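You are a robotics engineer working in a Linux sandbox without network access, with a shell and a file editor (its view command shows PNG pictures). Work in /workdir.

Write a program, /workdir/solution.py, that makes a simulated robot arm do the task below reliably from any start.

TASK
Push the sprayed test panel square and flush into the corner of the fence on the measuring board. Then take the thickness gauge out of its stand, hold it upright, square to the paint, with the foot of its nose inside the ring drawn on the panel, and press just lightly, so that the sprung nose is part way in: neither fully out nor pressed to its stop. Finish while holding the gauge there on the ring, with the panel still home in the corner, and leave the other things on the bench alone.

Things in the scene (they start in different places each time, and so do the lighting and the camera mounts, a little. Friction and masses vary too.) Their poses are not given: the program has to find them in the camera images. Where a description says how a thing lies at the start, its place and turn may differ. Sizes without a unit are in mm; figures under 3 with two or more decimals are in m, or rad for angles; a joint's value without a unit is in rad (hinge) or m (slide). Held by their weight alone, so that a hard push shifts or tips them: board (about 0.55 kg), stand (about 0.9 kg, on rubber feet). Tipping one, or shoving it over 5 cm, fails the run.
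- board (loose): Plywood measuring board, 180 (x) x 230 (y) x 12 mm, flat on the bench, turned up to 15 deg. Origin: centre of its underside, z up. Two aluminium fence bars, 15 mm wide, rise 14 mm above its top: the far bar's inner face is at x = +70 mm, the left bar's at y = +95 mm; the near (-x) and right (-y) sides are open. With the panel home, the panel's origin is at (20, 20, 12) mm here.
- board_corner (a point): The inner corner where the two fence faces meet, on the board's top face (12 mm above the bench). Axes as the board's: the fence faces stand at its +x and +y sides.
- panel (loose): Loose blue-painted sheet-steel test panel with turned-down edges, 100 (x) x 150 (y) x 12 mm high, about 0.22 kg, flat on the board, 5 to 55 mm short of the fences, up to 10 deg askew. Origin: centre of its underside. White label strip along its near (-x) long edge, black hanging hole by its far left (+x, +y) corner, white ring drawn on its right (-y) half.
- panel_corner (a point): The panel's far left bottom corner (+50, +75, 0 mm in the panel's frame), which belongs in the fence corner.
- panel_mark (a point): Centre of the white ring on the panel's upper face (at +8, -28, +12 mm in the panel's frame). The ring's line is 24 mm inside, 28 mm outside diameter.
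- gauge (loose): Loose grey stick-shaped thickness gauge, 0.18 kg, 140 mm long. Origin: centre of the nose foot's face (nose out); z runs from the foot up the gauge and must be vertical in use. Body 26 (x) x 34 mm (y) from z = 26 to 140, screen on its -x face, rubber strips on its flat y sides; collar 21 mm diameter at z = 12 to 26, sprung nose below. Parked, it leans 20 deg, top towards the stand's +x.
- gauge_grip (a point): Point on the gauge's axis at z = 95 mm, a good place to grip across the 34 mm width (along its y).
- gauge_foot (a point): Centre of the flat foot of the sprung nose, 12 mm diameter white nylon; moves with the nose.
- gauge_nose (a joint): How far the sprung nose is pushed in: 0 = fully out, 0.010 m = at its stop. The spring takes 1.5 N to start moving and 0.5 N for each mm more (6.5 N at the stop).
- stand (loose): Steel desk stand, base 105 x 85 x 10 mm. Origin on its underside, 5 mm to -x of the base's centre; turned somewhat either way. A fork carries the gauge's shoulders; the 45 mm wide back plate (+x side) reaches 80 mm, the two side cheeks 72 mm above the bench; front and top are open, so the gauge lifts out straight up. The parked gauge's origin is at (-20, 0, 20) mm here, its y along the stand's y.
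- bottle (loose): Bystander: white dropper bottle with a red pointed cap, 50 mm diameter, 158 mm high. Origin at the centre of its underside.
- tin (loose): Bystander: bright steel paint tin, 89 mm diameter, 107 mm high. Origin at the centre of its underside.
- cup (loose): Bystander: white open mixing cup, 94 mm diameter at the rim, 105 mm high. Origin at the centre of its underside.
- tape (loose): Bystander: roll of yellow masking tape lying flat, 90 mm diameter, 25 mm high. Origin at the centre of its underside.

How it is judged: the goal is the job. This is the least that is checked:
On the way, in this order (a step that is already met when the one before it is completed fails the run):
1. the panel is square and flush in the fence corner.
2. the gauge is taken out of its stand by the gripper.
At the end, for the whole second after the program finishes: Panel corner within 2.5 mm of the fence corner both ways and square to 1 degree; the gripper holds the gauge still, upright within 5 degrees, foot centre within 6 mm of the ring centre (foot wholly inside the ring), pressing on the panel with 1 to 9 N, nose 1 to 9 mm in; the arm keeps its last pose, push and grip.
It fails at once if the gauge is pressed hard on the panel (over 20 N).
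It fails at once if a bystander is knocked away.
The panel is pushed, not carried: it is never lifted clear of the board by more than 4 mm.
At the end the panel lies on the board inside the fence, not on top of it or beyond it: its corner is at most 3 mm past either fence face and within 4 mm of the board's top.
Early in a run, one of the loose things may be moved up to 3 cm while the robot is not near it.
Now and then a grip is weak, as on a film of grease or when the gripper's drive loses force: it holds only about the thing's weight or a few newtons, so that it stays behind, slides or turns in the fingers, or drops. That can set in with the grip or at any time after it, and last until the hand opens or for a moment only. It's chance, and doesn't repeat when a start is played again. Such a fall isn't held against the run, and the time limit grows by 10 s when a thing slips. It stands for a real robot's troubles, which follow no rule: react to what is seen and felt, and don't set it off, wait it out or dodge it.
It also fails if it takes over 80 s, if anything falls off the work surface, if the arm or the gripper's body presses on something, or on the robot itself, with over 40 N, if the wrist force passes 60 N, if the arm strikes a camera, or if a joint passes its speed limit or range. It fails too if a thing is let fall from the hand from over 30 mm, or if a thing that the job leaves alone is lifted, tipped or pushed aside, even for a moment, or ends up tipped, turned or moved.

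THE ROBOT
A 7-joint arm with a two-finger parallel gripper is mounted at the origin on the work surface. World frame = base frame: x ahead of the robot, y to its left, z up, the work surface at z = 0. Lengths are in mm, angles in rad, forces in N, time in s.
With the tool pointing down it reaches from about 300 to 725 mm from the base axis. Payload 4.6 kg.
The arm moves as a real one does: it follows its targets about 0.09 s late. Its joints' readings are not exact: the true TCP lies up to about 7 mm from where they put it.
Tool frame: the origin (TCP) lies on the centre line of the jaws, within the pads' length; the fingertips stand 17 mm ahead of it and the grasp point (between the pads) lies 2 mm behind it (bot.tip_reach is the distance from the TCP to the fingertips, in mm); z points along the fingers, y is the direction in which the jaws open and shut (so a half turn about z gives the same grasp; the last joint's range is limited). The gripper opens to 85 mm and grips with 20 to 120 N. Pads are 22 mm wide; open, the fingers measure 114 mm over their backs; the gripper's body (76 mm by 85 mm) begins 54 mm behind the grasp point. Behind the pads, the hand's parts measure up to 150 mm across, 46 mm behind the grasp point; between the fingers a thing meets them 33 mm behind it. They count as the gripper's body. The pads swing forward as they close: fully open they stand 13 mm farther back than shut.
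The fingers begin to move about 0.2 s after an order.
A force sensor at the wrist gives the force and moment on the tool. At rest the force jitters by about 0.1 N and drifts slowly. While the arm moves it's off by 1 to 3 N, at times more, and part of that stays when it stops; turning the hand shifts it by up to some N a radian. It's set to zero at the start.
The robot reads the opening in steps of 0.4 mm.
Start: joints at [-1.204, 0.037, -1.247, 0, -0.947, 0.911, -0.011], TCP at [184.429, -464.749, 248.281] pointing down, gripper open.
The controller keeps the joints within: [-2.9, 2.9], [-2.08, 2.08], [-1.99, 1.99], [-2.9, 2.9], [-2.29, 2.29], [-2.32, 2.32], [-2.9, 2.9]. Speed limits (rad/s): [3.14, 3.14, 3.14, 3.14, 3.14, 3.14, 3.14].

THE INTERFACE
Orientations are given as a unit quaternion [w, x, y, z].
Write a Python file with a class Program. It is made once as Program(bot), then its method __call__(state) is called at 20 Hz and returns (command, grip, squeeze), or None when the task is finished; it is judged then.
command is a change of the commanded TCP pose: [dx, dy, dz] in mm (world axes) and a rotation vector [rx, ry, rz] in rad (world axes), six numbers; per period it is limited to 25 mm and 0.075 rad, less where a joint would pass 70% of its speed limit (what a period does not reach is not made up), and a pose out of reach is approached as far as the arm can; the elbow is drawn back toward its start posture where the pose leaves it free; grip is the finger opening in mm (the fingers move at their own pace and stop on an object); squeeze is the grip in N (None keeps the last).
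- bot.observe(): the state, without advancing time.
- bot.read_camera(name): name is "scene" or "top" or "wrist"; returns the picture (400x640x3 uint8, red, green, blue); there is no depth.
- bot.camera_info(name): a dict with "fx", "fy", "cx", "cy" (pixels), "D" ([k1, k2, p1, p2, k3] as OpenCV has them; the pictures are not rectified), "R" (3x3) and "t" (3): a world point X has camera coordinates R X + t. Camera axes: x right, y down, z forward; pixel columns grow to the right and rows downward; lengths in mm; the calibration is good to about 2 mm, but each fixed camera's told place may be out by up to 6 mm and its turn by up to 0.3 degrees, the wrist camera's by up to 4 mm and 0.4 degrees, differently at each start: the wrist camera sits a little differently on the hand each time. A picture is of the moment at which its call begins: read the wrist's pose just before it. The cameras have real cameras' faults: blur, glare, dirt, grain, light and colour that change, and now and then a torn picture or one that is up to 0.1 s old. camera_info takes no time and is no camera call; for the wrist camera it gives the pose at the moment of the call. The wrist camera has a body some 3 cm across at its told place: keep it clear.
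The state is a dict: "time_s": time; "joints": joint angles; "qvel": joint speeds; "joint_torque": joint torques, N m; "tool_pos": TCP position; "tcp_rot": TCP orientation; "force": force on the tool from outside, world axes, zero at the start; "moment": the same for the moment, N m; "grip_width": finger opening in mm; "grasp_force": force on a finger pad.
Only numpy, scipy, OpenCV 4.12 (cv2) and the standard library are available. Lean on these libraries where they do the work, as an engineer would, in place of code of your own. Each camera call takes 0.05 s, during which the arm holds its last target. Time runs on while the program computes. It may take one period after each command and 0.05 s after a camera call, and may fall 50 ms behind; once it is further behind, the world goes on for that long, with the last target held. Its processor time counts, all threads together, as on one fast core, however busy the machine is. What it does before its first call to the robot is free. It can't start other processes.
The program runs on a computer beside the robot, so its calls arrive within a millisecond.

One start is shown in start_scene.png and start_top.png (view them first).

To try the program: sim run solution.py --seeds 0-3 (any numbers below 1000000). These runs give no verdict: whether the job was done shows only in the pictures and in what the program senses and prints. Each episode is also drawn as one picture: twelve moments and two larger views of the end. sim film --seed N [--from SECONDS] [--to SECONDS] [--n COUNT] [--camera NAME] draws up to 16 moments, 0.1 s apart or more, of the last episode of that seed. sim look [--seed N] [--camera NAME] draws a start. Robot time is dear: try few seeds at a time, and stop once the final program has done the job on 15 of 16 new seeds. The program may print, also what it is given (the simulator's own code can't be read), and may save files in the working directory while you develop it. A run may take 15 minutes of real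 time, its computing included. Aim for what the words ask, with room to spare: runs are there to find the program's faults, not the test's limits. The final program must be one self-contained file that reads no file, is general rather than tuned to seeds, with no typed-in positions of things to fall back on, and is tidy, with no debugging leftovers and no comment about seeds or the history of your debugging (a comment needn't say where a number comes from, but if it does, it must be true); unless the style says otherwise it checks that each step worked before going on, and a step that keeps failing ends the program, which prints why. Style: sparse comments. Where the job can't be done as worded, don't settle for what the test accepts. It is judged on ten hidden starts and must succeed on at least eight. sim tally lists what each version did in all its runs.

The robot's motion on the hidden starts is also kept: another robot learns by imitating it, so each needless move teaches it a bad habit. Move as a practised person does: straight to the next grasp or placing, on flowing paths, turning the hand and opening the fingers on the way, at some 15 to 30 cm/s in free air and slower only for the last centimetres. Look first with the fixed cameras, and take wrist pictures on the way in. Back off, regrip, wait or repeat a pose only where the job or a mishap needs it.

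View /workdir/start_scene.png

View /workdir/start_top.png

```bash
cd /workdir; ls -la; sim --help; sim run --help; sim look --help; sim film --help; nproc; python3 -V
```

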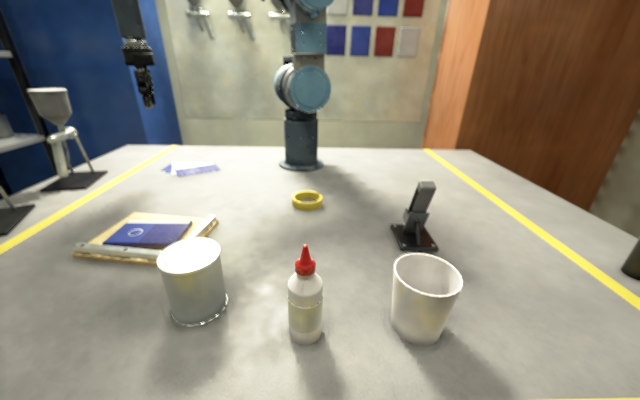

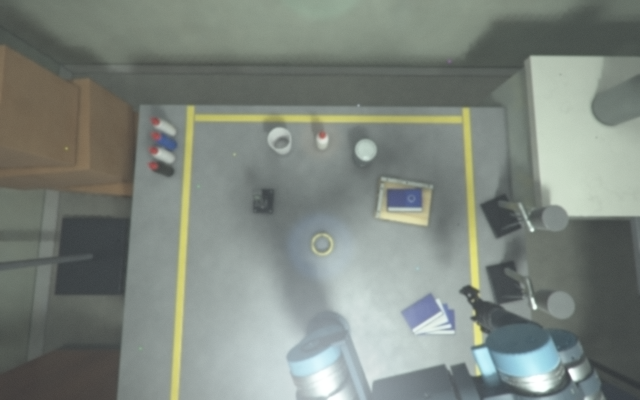

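```text
total 528
drwxr-xr-x  3 agent agent   4096 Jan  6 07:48 .
drwxr-xr-x 23 root  root    4096 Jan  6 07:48 ..
drwxr-xr-x  2 agent agent   4096 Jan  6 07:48 pics
-rw-r--r--  1 agent agent 254144 Jan  1  1970 start_scene.png
-rw-r--r--  1 agent agent 268847 Jan  1  1970 start_top.png
usage: sim [-h] {run,look,film,tally} ...

positional arguments:
  {run,look,film,tally}

options:
  -h, --help            show this help message and exit
usage: sim run [-h] [--seeds SEEDS] [--film] program

positional arguments:
  program

options:
  -h, --help     show this help message and exit
  --seeds SEEDS
  --film
usage: sim look [-h] [--seed SEED] [--camera CAMERA]

options:
  -h, --help       show this help message and exit
  --seed SEED
  --camera CAMERA
usage: sim film [-h] [--seed SEED] [--from START] [--to STOP] [--n N]
                [--camera CAMERA]

options:
  -h, --help       show this help message and exit
  --seed SEED
  --from START
  --to STOP
  --n N
  --camera CAMERA
4
Python 3.13.15
```

```bash
cd /workdir; ls pics; mkdir -p d; cat > probe0.py <<'E'
import numpy as np, cv2, pickle, time, os
class Program:
    def __init__(s,bot):
        s.bot=bot
        print([a for a in dir(bot) if not a.startswith('_')], bot.tip_reach)
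    def __call__(s,st):
        b=s.bot
        print(st)
        out={}
        for n in ('scene','top','wrist'):
            ci=b.camera_info(n); im=b.read_camera(n)
            out[n]=(ci,im); print(n,ci)
        k=len([f for f in os.listdir('/workdir/d') if f.startswith('s_')])
        pickle.dump((st,out),open('/workdir/d/s_%d_%d.pkl'%(k,os.getpid()),'wb'))
        return None
E
sim run probe0.py --seeds 0-1; ls d pics
```

```text
seed 0: ran (1.45 s)
  peaks (forces smoothed over 0.04 s; joint_speed as a share of its limit): {'wrist_N': 0.04, 'joint_speed': 0.0}
  printed:
    ['Unreachable', 'camera_info', 'observe', 'read_camera', 'tip_reach'] 17.0
    {'time_s': 0.0, 'joints': array([-1.20431139e+00,  3.71158964e-02, -1.24718946e+00,  6.34469901e-05,
           -9.47185885e-01,  9.10665726e-01, -1.12782061e-02]), 'qvel': array([-4.70474531e-04, -1.14550192e-03, -3.40154371e-04,  1.30978786e-04,
            3.20380999e-04,  1.04721243e-03,  8.76584822e-05]), 'joint_torque': array([-1.25578590e-02, -5.56243527e+01,  4.82207544e+01, -3.01483366e+00,
            6.98942563e+00,  5.53835247e-02,  1.22300811e-02]), 'tool_pos': array([ 184.39048853, -464.58375978,  248.06024644]), 'tcp_rot': array([-1.86102653e-04,  8.27292969e-01, -5.61770650e-01, -2.14251617e-04]), 'force': array([0., 0., 0.]), 'moment': array([-0.00168062, -0.00108709, -0.00252793]), 'grasp_force': 0.0, 'grip_width': 85.46999999999998}
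    scene {'fx': 280.5925925925926, 'fy': 280.5925925925926, 'cx': 319.5, 'cy': 199.5, 'D': array([ 0.003 , -0.0001,  0.    ,  0.    ,  0.    ]), 'R': array([[ 1.12074203e-02,  9.99915298e-01,  6.61741162e-03],
           [ 5.00730619e-01,  1.16163753e-04, -8.65603162e-01],
           [-8.65530613e-01,  1.30147191e-02, -5.00686904e-01]]), 't': array([ -48.59352885, -203.20074871, 1138.25383886])}
    top {'fx': 289.15555555555557, 'fy': 289.15555555555557, 'cx': 321.6333333333333, 'cy': 196.1, 'D': array([0., 0., 0., 0., 0.]), 'R': array([[-0.00733847, -0.99997113,  0.00197016],
           [-0.99368098,  0.00707161, -0.11201836],
           [ 0.11200119, -0.00277976, -0.99370418]]), 't': array([  32.42420536,  568.50000933, 1168.25151639])}
    wrist {'fx': 608.2, 'fy': 608.2, 'cx': 311.5, 'cy': 208.0, 'D': array([0.0151, 0.    , 0.    , 0.    , 0.    ]), 'R': array([[-9.29074441e-01, -3.69892744e-01,  2.00474757e-04],
           [-3.56129996e-01,  8.94652198e-01,  2.69757057e-01],
           [-9.99605332e-02,  2.50552992e-01, -9.62928393e-01]]), 't': array([ 14.34806631, 445.96786683, 513.31925677])}
seed 1: ran (1.45 s)
  peaks (forces smoothed over 0.04 s; joint_speed as a share of its limit): {'wrist_N': 0.04, 'joint_speed': 0.0}
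  printed:
    ['Unreachable', 'camera_info', 'observe', 'read_camera', 'tip_reach'] 17.0
    {'time_s': 0.0, 'joints': array([-1.20429743e+00,  3.71286912e-02, -1.24720893e+00,  4.95501288e-05,
           -9.47181941e-01,  9.10702654e-01, -1.13058014e-02]), 'qvel': array([-0.00038232, -0.00092161,  0.00081005,  0.00065252,  0.00039606,
            0.0005896 ,  0.00026038]), 'joint_torque': array([-1.07795358e-02, -5.56111203e+01,  4.82271157e+01, -2.99908196e+00,
            7.00121290e+00,  6.04656988e-02,  1.20228971e-02]), 'tool_pos': array([ 184.38462746, -464.56645005,  248.04485727]), 'tcp_rot': array([-1.99263271e-04,  8.27303530e-01, -5.61755080e-01, -2.44838237e-04]), 'force': array([0., 0., 0.]), 'moment': array([ 0.00249458, -0.00570749,  0.00168862]), 'grasp_force': 0.0, 'grip_width': 85.46999999999998}
    scene {'fx': 280.5925925925926, 'fy': 280.5925925925926, 'cx': 319.5, 'cy': 199.5, 'D': array([ 0.003 , -0.0001,  0.    ,  0.    ,  0.    ]), 'R': array([[ 0.06817047,  0.9976349 ,  0.00879689],
           [ 0.4561759 , -0.02332732, -0.88958383],
           [-0.88727467,  0.06465628, -0.45668723]]), 't': array([ -89.81222031, -180.4104043 , 1129.14188183])}
    top {'fx': 289.15555555555557, 'fy': 289.15555555555557, 'cx': 321.6333333333333, 'cy': 196.1, 'D': array([0., 0., 0., 0., 0.]), 'R': array([[-2.00530849e-02, -9.99793824e-01, -3.19118071e-03],
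           [-9.92416168e-01,  2.02920782e-02, -1.21236878e-01],
           [ 1.21276638e-01,  7.35805919e-04, -9.92618474e-01]]), 't': array([  54.54721555,  563.78586557, 1185.80169099])}
    wrist {'fx': 608.2, 'fy': 608.2, 'cx': 311.5, 'cy': 208.0, 'D': array([0.0151, 0.    , 0.    , 0.    , 0.    ]), 'R': array([[-9.29074441e-01, -3.69892744e-01,  2.00474757e-04],
           [-3.56129996e-01,  8.94652198e-01,  2.69757057e-01],
           [-9.99605332e-02,  2.50552992e-01, -9.62928393e-01]]), 't': array([ 14.34671712, 445.96783164, 513.31882928])}
2 run
d:
s_0_870.pkl
s_1_869.pkl

pics:
```

```bash
cd /workdir; cat > v.py <<'E'
import pickle,glob,cv2,numpy as np
from scipy.spatial.transform import Rotation as Ro
np.set_printoptions(precision=3,suppress=True)
for f in sorted(glob.glob('d/s_*')):
    st,o=pickle.load(open(f,'rb'))
    for n,(ci,im) in o.items():
        print(n,-ci['R'].T@ci['t'])
    q=st['tcp_rot'];R=Ro.from_quat(q,scalar_first=True).as_matrix();print(R)
    ci=o['wrist'][0]
    print('cam in tool',R.T@(-ci['R'].T@ci['t']-st['tool_pos']));print(R.T@ci['R'].T)
cv2.imwrite('a.png',o['wrist'][1][...,::-1])
E
python3 v.py; for s in 0 1 2 3; do sim look --seed $s; done; ls pics; sim tally
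```

View /workdir/a.png

```text
scene [1090.28    12.385  355.965]
top [ 416.794   42.223 1245.574]
wrist [ 223.463 -522.293  373.983]
[[ 0.369 -0.929 -0.   ]
 [-0.929 -0.369  0.001]
 [-0.001 -0.    -1.   ]]
cam in tool [  67.991  -15.037 -125.981]
[[ 0.001 -0.963 -0.269]
 [ 1.     0.001  0.001]
 [-0.    -0.269  0.963]]
scene [1087.487   33.799  394.339]
top [ 434.3     31.651 1224.515]
wrist [ 223.465 -522.293  373.984]
[[ 0.369 -0.929 -0.   ]
 [-0.929 -0.369  0.001]
 [-0.001 -0.    -1.   ]]
cam in tool [  67.981  -15.043 -125.961]
[[ 0.001 -0.963 -0.269]
 [ 1.     0.001  0.001]
 [-0.    -0.269  0.963]]
picture: /workdir/pics/look_1.png
picture: /workdir/pics/look_2.png
picture: /workdir/pics/look_3.png
picture: /workdir/pics/look_4.png
look_1.png
look_2.png
look_3.png
look_4.png
version 1, probe0.py: 2 runs, on seeds 0-1; peak wrist force 0 N, highest fall 0 mm, largest shift of a thing to be left alone 0 mm
The program as it stands hasn't run.
```

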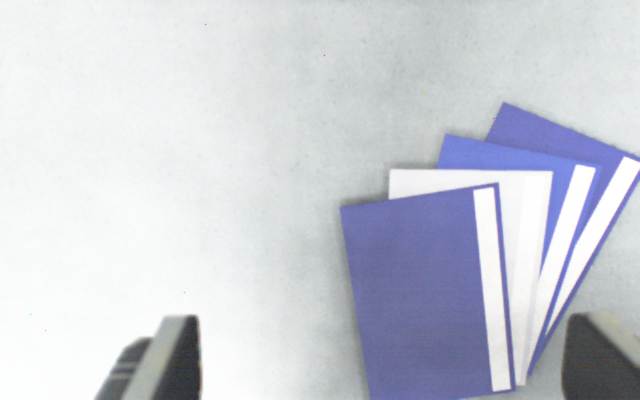

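View /workdir/pics/look_2.png

```bash
cd /workdir; for s in 0 1 2 3 4 5 6 7; do sim look --seed $s --camera top; done; for s in 4 5 6 7; do sim look --seed $s --camera scene; done; python3 -c "
import cv2,numpy as np
ims=[cv2.imread(f'pics/look_{i}.png') for i in range(5,13)]
print(ims[0].shape)
c=[cv2.resize(i[90:300,220:480],None,fx=2,fy=2,interpolation=cv2.INTER_CUBIC) for i in ims]
cv2.imwrite('a.png',np.vstack([np.hstack(c[:3]),np.hstack(c[3:6]),np.hstack(c[6:]+c[:1])]))
ims=[cv2.imread(f'pics/look_{i}.png') for i in range(13,17)]
cv2.imwrite('b.png',np.vstack([np.hstack(ims[:2]),np.hstack(ims[2:])]))
"
```

View /workdir/a.png

View /workdir/b.png

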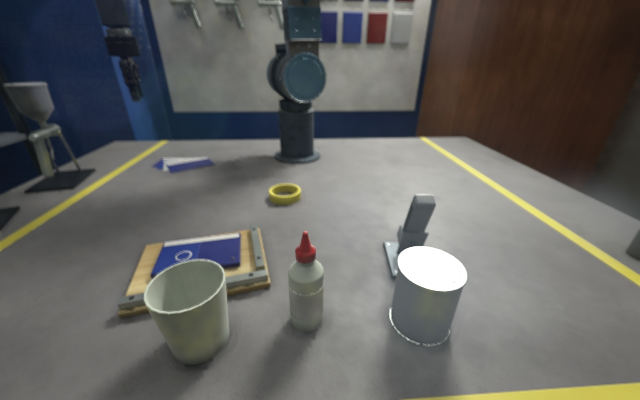

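```text
picture: /workdir/pics/look_5.png
picture: /workdir/pics/look_6.png
picture: /workdir/pics/look_7.png
picture: /workdir/pics/look_8.png
picture: /workdir/pics/look_9.png
picture: /workdir/pics/look_10.png
picture: /workdir/pics/look_11.png
picture: /workdir/pics/look_12.png
picture: /workdir/pics/look_13.png
picture: /workdir/pics/look_14.png
picture: /workdir/pics/look_15.png
picture: /workdir/pics/look_16.png
(400, 640, 3)
```

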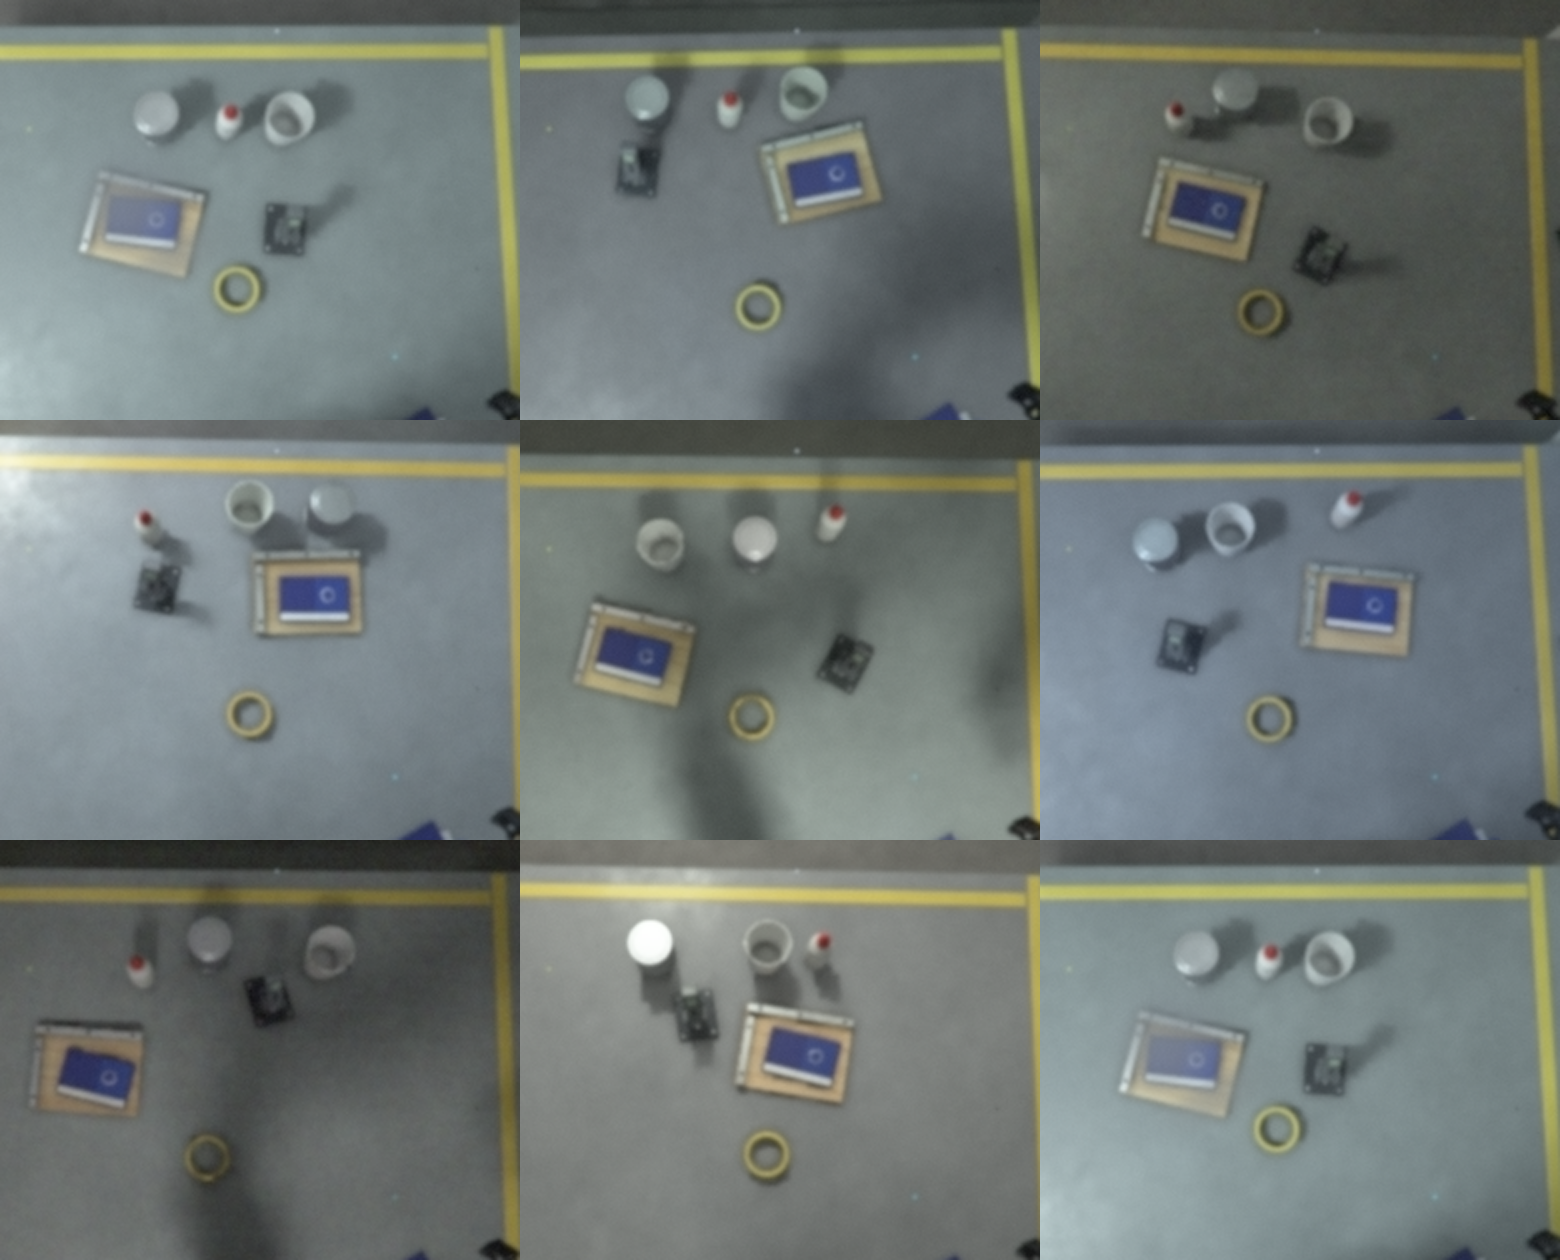

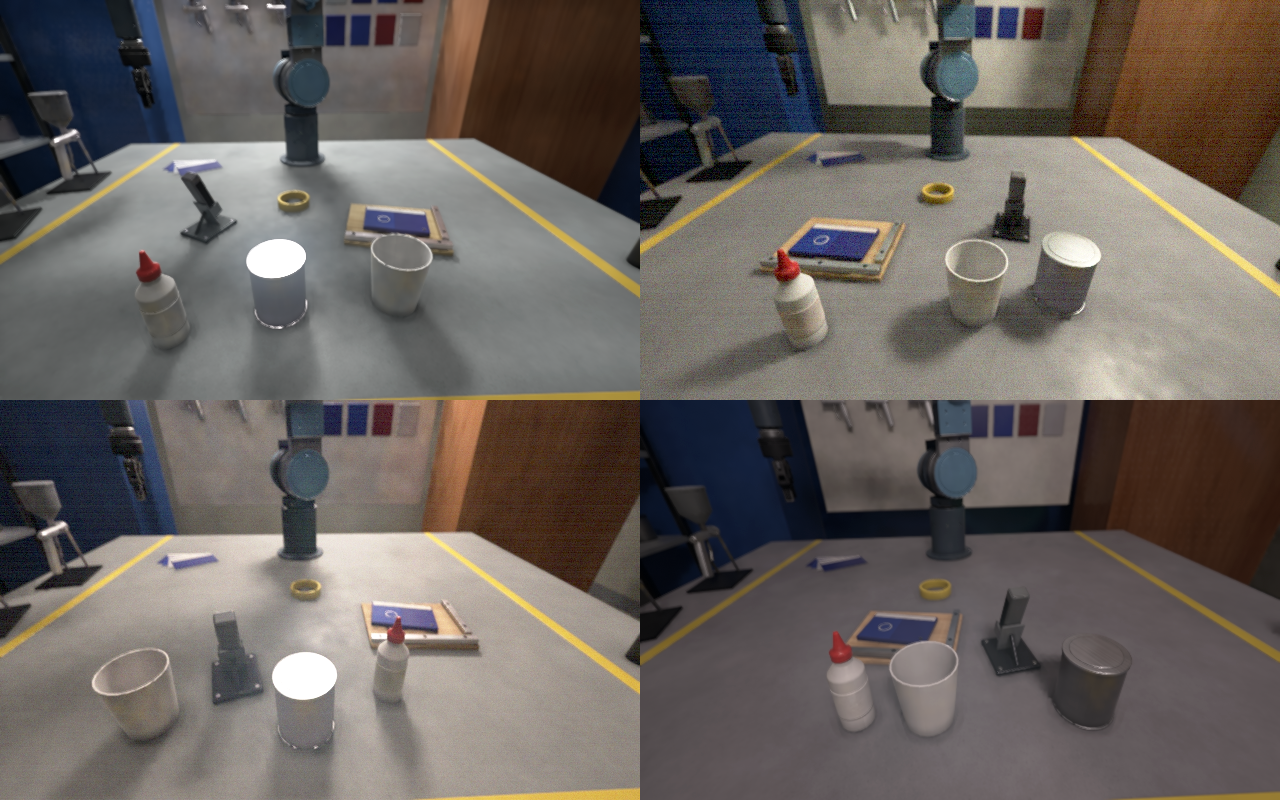

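```bash
cd /workdir; for s in 8 9 10 11 12 13 14 15 16 17 18 19 20 21 22 23; do sim look --seed $s --camera top >/dev/null; done; ls pics | wc -l
cat > coarse.py <<'E'
import numpy as np, cv2
from scipy.spatial.transform import Rotation as Ro
def project(ci,P):
    c=P@ci['R'].T+ci['t']
    n=c[...,:2]/np.maximum(c[...,2:],1.0)
    r2=(n*n).sum(-1,keepdims=True)
    return n*(1+ci['D'][0]*r2+ci['D'][1]*r2*r2)*[ci['fx'],ci['fy']]+[ci['cx'],ci['cy']]
def plan_view(im,ci,lo,hi,z,res):
    X,Y=np.meshgrid(np.arange(lo[0],hi[0],res),np.arange(lo[1],hi[1],res))
    uv=project(ci,np.stack([X,Y,np.full_like(X,z)],-1)).astype(np.float32)
    return cv2.remap(im,uv,None,cv2.INTER_LINEAR,borderMode=cv2.BORDER_REPLICATE)
def stencil(rects,yaw,res,half):
    n=int(half/res); g=np.arange(-n,n+1)*res
    X,Y=np.meshgrid(g,g); c,s=np.cos(yaw),np.sin(yaw)
    x,y=c*X+s*Y,-s*X+c*Y
    out=np.zeros(X.shape,np.float32)
    for hx,hy,v in rects:
        a=np.clip((hx-abs(x))/res+.5,0,1)*np.clip((hy-abs(y))/res+.5,0,1)
        out=out*(1-a)+v*a
    return out.astype(np.float32)
def blob(F,hx,hy,rim,yaws,res,lo):
    best=(-1e9,)
    for a in yaws:
        half=np.hypot(hx,hy)+rim*1.5
        i=stencil([(hx,hy,1)],a,res,half); o=stencil([(hx+rim,hy+rim,1),(hx,hy,0)],a,res,half)
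        r=cv2.filter2D(F,-1,i/i.sum()-o/o.sum(),borderType=cv2.BORDER_REPLICATE)
        _,m,_,p=cv2.minMaxLoc(r)
        if m>best[0]: best=(m,lo[0]+p[0]*res,lo[1]+p[1]*res,a)
    return best
def coarse(im,ci):
    lo,hi,res=(300.,-450.),(800.,450.),4.
    L=np.log(plan_view(im,ci,lo,hi,16.,res).astype(np.float32)+8)
    blue=L[...,2]-L[...,:2].mean(-1)
    p=blob(blue,42,75,20,np.radians(np.arange(-25,26,5)),res,lo)
    s=blob(-L.max(-1),52,42,12,np.radians(np.arange(-45,46,5)),res,lo)
    return p,s
if __name__=='__main__':
    import pickle,glob,time
    st,o=pickle.load(open(sorted(glob.glob('d/s_*'))[0],'rb')); ci=o['top'][0]
    out=[]
    for i in list(range(5,13))+list(range(17,33)):
        im=cv2.imread(f'pics/look_{i}.png')[...,::-1].copy()
        t=time.time();p,s=coarse(im,ci);print(np.round(p,2),np.round(s,2),round(time.time()-t,3))
        v=cv2.resize(im[110:290,230:450],None,fx=1.5,fy=1.5)
        for (m,x,y,a),hx,hy in ((p,42,75),(s,52,42)):
            P=Ro.from_euler('z',a).apply([[hx,hy,0],[hx,-hy,0],[-hx,-hy,0],[-hx,hy,0]])+[x,y,16]
            cv2.polylines(v,[np.int32((project(ci,P)-[230,110])*1.5)],True,(255,0,0))
        out.append(v)
    cv2.imwrite('a.png',np.vstack([np.hstack(out[i:i+6]) for i in range(0,24,6)])[...,::-1])
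E
python3 coarse.py
```

View /workdir/a.png

```text
32
[ 2.00e-01  5.52e+02  1.70e+02 -9.00e-02] [ 2.40e-01  7.96e+02 -5.40e+01  0.00e+00] 0.512
[ 5.10e-01  6.44e+02 -1.74e+02  1.70e-01] [2.60e-01 7.24e+02 2.02e+02 3.50e-01] 0.355
[ 5.40e-01  5.80e+02  1.22e+02 -2.60e-01] [ 2.80e-01  4.68e+02 -1.18e+02 -5.20e-01] 0.367
[ 5.70e-01  6.44e+02 -1.98e+02  0.00e+00] [ 4.50e-01  6.64e+02  1.42e+02 -1.70e-01] 0.354
[ 5.50e-01  5.28e+02  2.34e+02 -2.60e-01] [ 4.00e-01  5.00e+02 -2.14e+02 -5.20e-01] 0.354
[ 5.10e-01  6.24e+02 -2.10e+02 -9.00e-02] [ 2.90e-01  5.36e+02  1.62e+02 -7.00e-01] 0.355
[ 5.80e-01  5.28e+02  2.74e+02 -2.60e-01] [ 3.10e-01  6.72e+02 -9.00e+01  7.90e-01] 0.357
[ 5.10e-01  5.64e+02 -1.26e+02 -2.60e-01] [ 3.8e-01  6.4e+02  9.8e+01 -9.0e-02] 0.358
[  0.57 556.   226.     0.  ] [ 4.30e-01  5.44e+02 -1.78e+02  9.00e-02] 0.355
[ 5.10e-01  5.52e+02 -1.46e+02  0.00e+00] [2.70e-01 4.96e+02 2.90e+02 7.90e-01] 0.364
[ 5.60e-01  6.08e+02  1.66e+02 -1.70e-01] [ 2.20e-01  5.92e+02  1.30e+02 -1.70e-01] 0.363
[ 2.20e-01  4.48e+02  1.02e+02 -1.70e-01] [ 1.10e-01  5.32e+02 -2.86e+02 -9.00e-02] 0.363
[ 3.70e-01  5.20e+02 -2.94e+02 -2.60e-01] [ 3.90e-01  6.28e+02  2.38e+02 -3.50e-01] 0.356
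[ 4.10e-01  5.64e+02 -1.34e+02 -2.60e-01] [ 2.20e-01  5.84e+02 -9.80e+01 -1.70e-01] 0.353
[ 4.10e-01  5.20e+02 -2.58e+02  1.70e-01] [3.20e-01 6.96e+02 2.42e+02 0.00e+00] 0.357
[ 4.30e-01  6.04e+02  1.74e+02 -2.60e-01] [ 3.90e-01  4.84e+02 -1.78e+02 -5.20e-01] 0.358
[ 4.40e-01  6.04e+02 -2.82e+02 -1.70e-01] [ 3.50e-01  6.08e+02  2.06e+02 -7.90e-01] 0.357
[ 4.50e-01  5.08e+02  2.54e+02 -2.60e-01] [ 3.50e-01  5.24e+02 -2.82e+02 -9.00e-02] 0.391
[ 5.10e-01  5.04e+02 -3.26e+02 -9.00e-02] [ 2.50e-01  5.88e+02  2.30e+02 -1.70e-01] 0.504
[ 4.60e-01  4.72e+02 -8.60e+01 -2.60e-01] [ 3.10e-01  5.92e+02  2.38e+02 -3.50e-01] 0.481
[ 5.40e-01  5.88e+02 -2.70e+02 -9.00e-02] [ 2.2e-01  4.8e+02  1.9e+02 -7.9e-01] 0.5
[4.70e-01 6.12e+02 9.00e+01 0.00e+00] [ 4.30e-01  5.96e+02 -1.90e+02 -1.70e-01] 0.394
[ 5.60e-01  5.92e+02 -3.18e+02  0.00e+00] [3.40e-01 7.28e+02 1.02e+02 7.00e-01] 0.406
[ 5.00e-01  5.12e+02  1.86e+02 -3.50e-01] [ 4.10e-01  5.64e+02 -5.00e+01 -2.60e-01] 0.452
```

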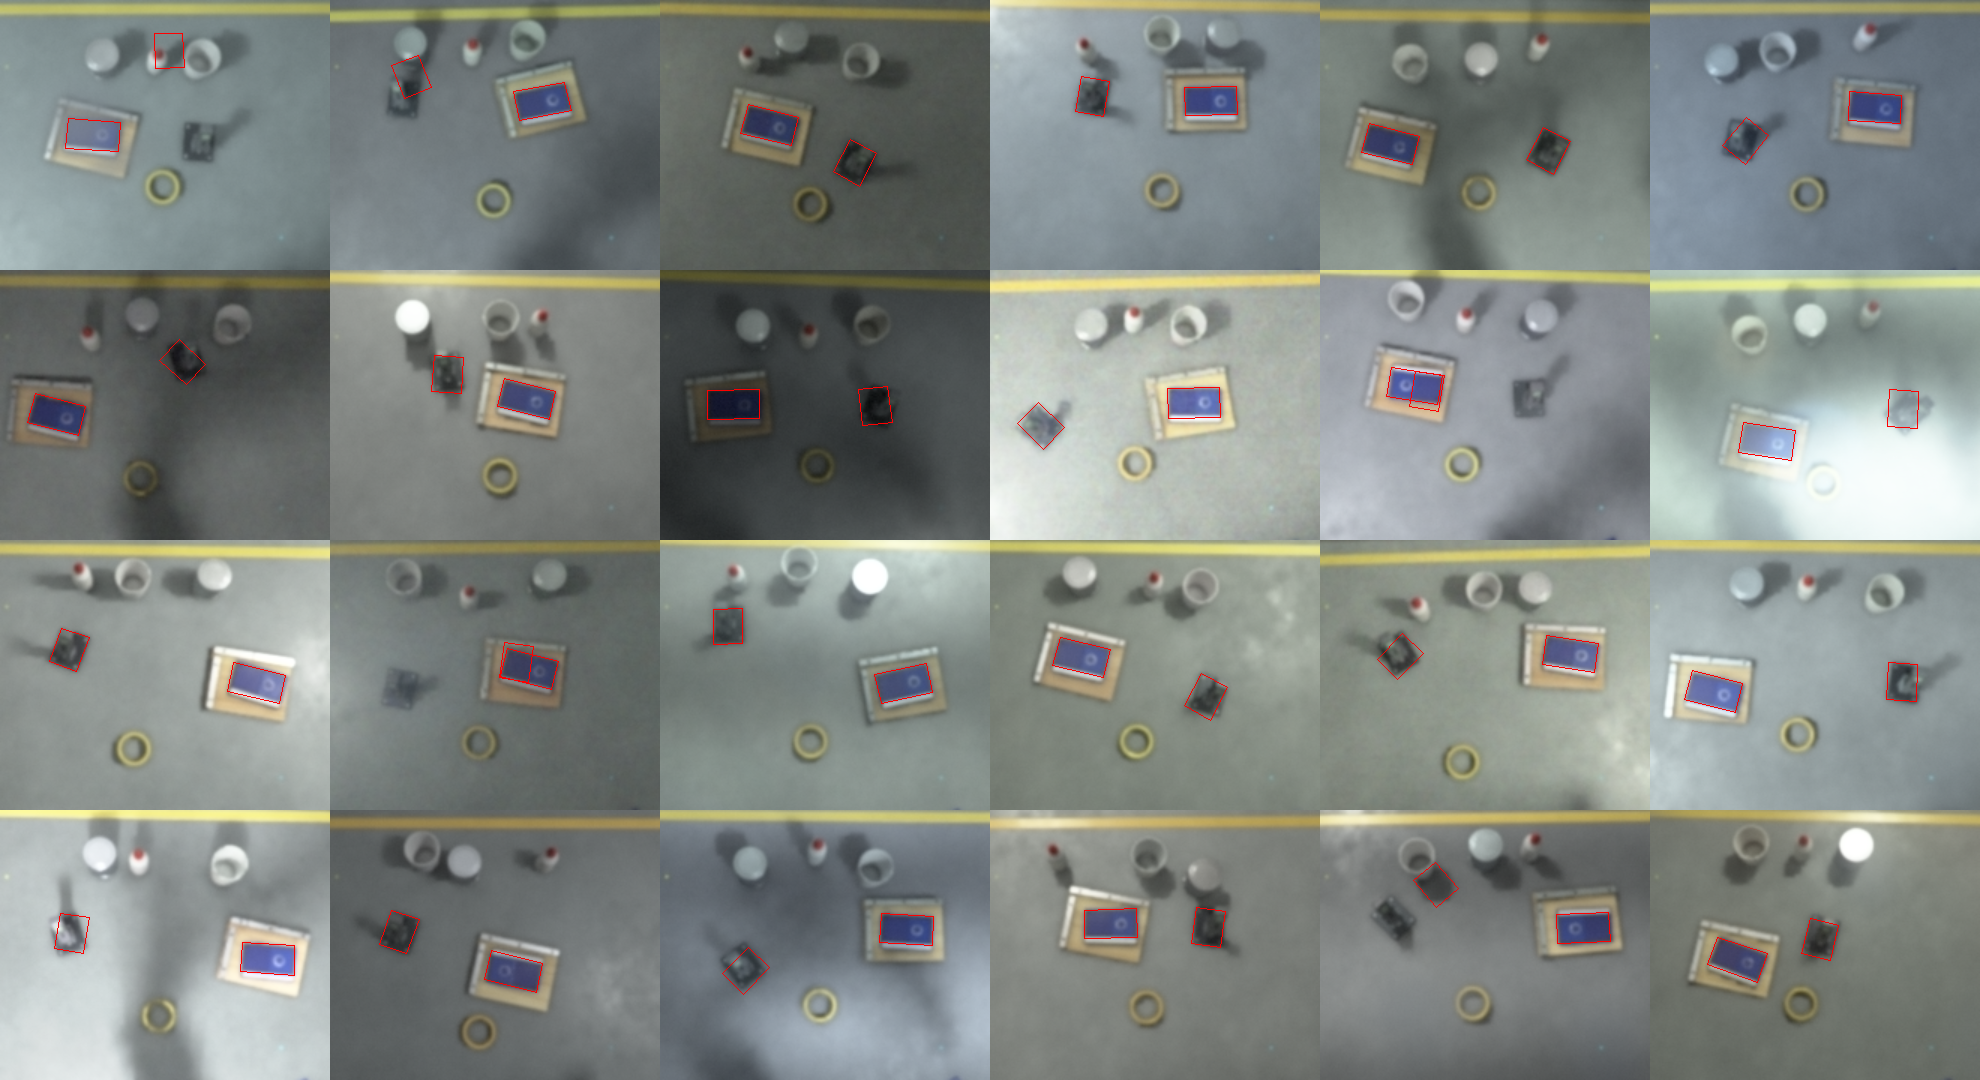

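```bash
cd /workdir; python3 -c "
import cv2,numpy as np
c=[cv2.resize(cv2.imread(f'pics/look_{i}.png')[130:260,230:450],None,fx=4,fy=4,interpolation=cv2.INTER_CUBIC) for i in (19,28,31,20,27,22)]
cv2.imwrite('a.png',np.vstack([np.hstack(c[i:i+2]) for i in (0,2,4)]))
"
```

View /workdir/a.png

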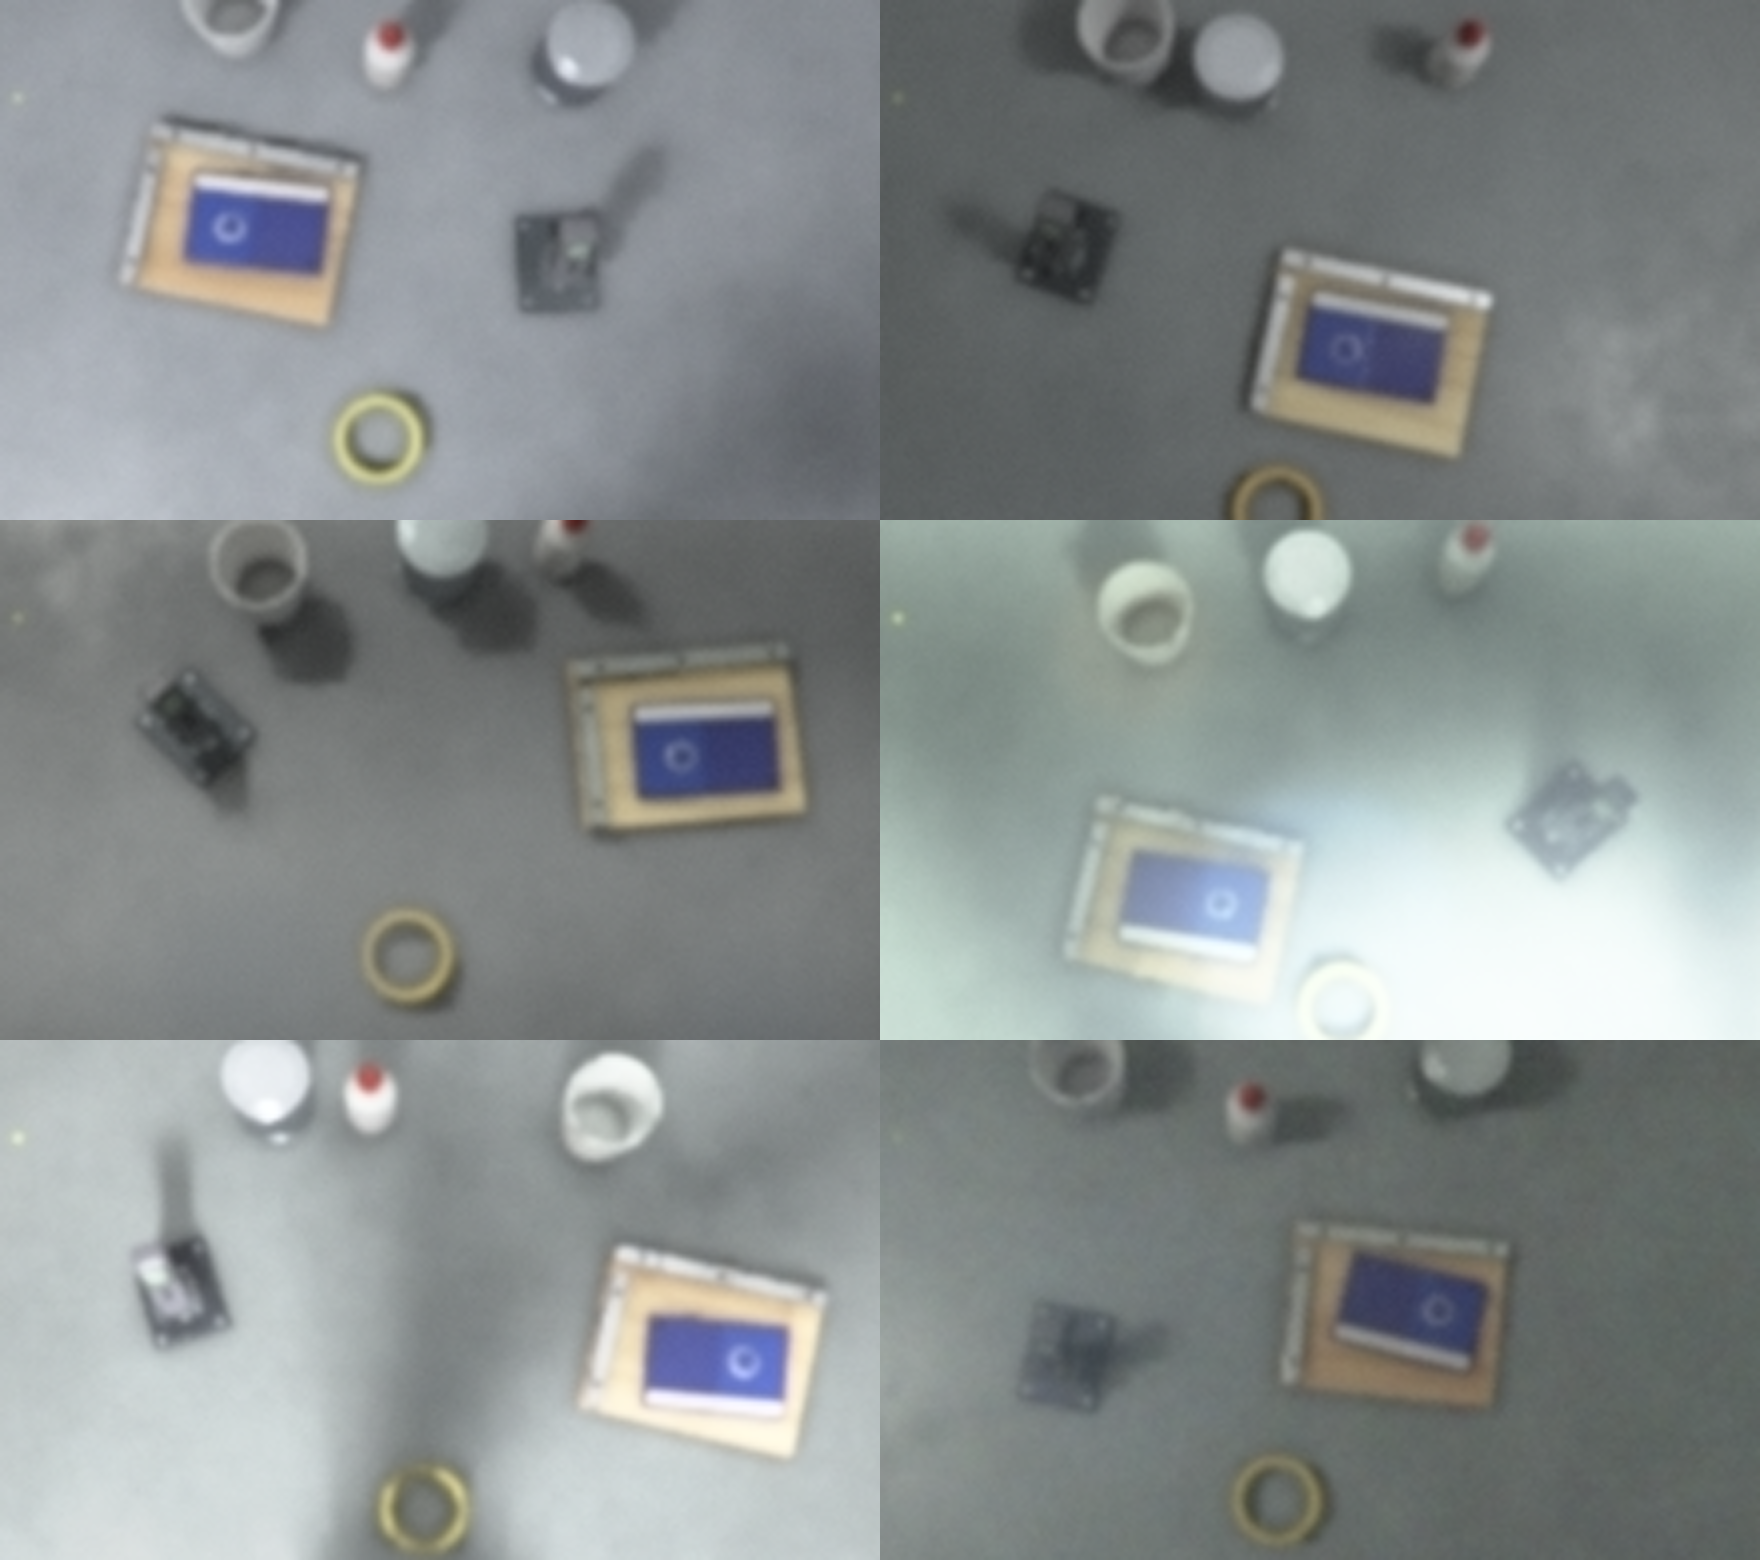

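```bash
cd /workdir; mkdir -p lk; for s in $(seq 0 23); do cp pics/look_$((s<8 ? s+5 : s+9)).png lk/top_$s.png; done
for s in $(seq 24 59); do f=$(sim look --seed $s --camera top | cut -d' ' -f2); mv $f lk/top_$s.png; done
for s in 10 19 22 8; do f=$(sim look --seed $s --camera scene | cut -d' ' -f2); mv $f lk/scene_$s.png; done
python3 -c "
import cv2,numpy as np
c=[]
for i in range(24,60):
    v=cv2.resize(cv2.imread(f'lk/top_{i}.png')[115:275,230:450],None,fx=1.5,fy=1.5,interpolation=cv2.INTER_CUBIC); cv2.putText(v,str(i),(3,235),0,.6,(0,0,255));c.append(v)
cv2.imwrite('a.png',np.vstack([np.hstack(c[i:i+6]) for i in range(0,36,6)]))
c=[cv2.resize(cv2.imread(f'lk/scene_{i}.png')[150:330,80:530],None,fx=2,fy=2,interpolation=cv2.INTER_CUBIC) for i in (10,19,22,8)]
cv2.imwrite('b.png',np.vstack([np.hstack(c[i:i+2]) for i in (0,2)]))
"
```

View /workdir/a.png

View /workdir/b.png

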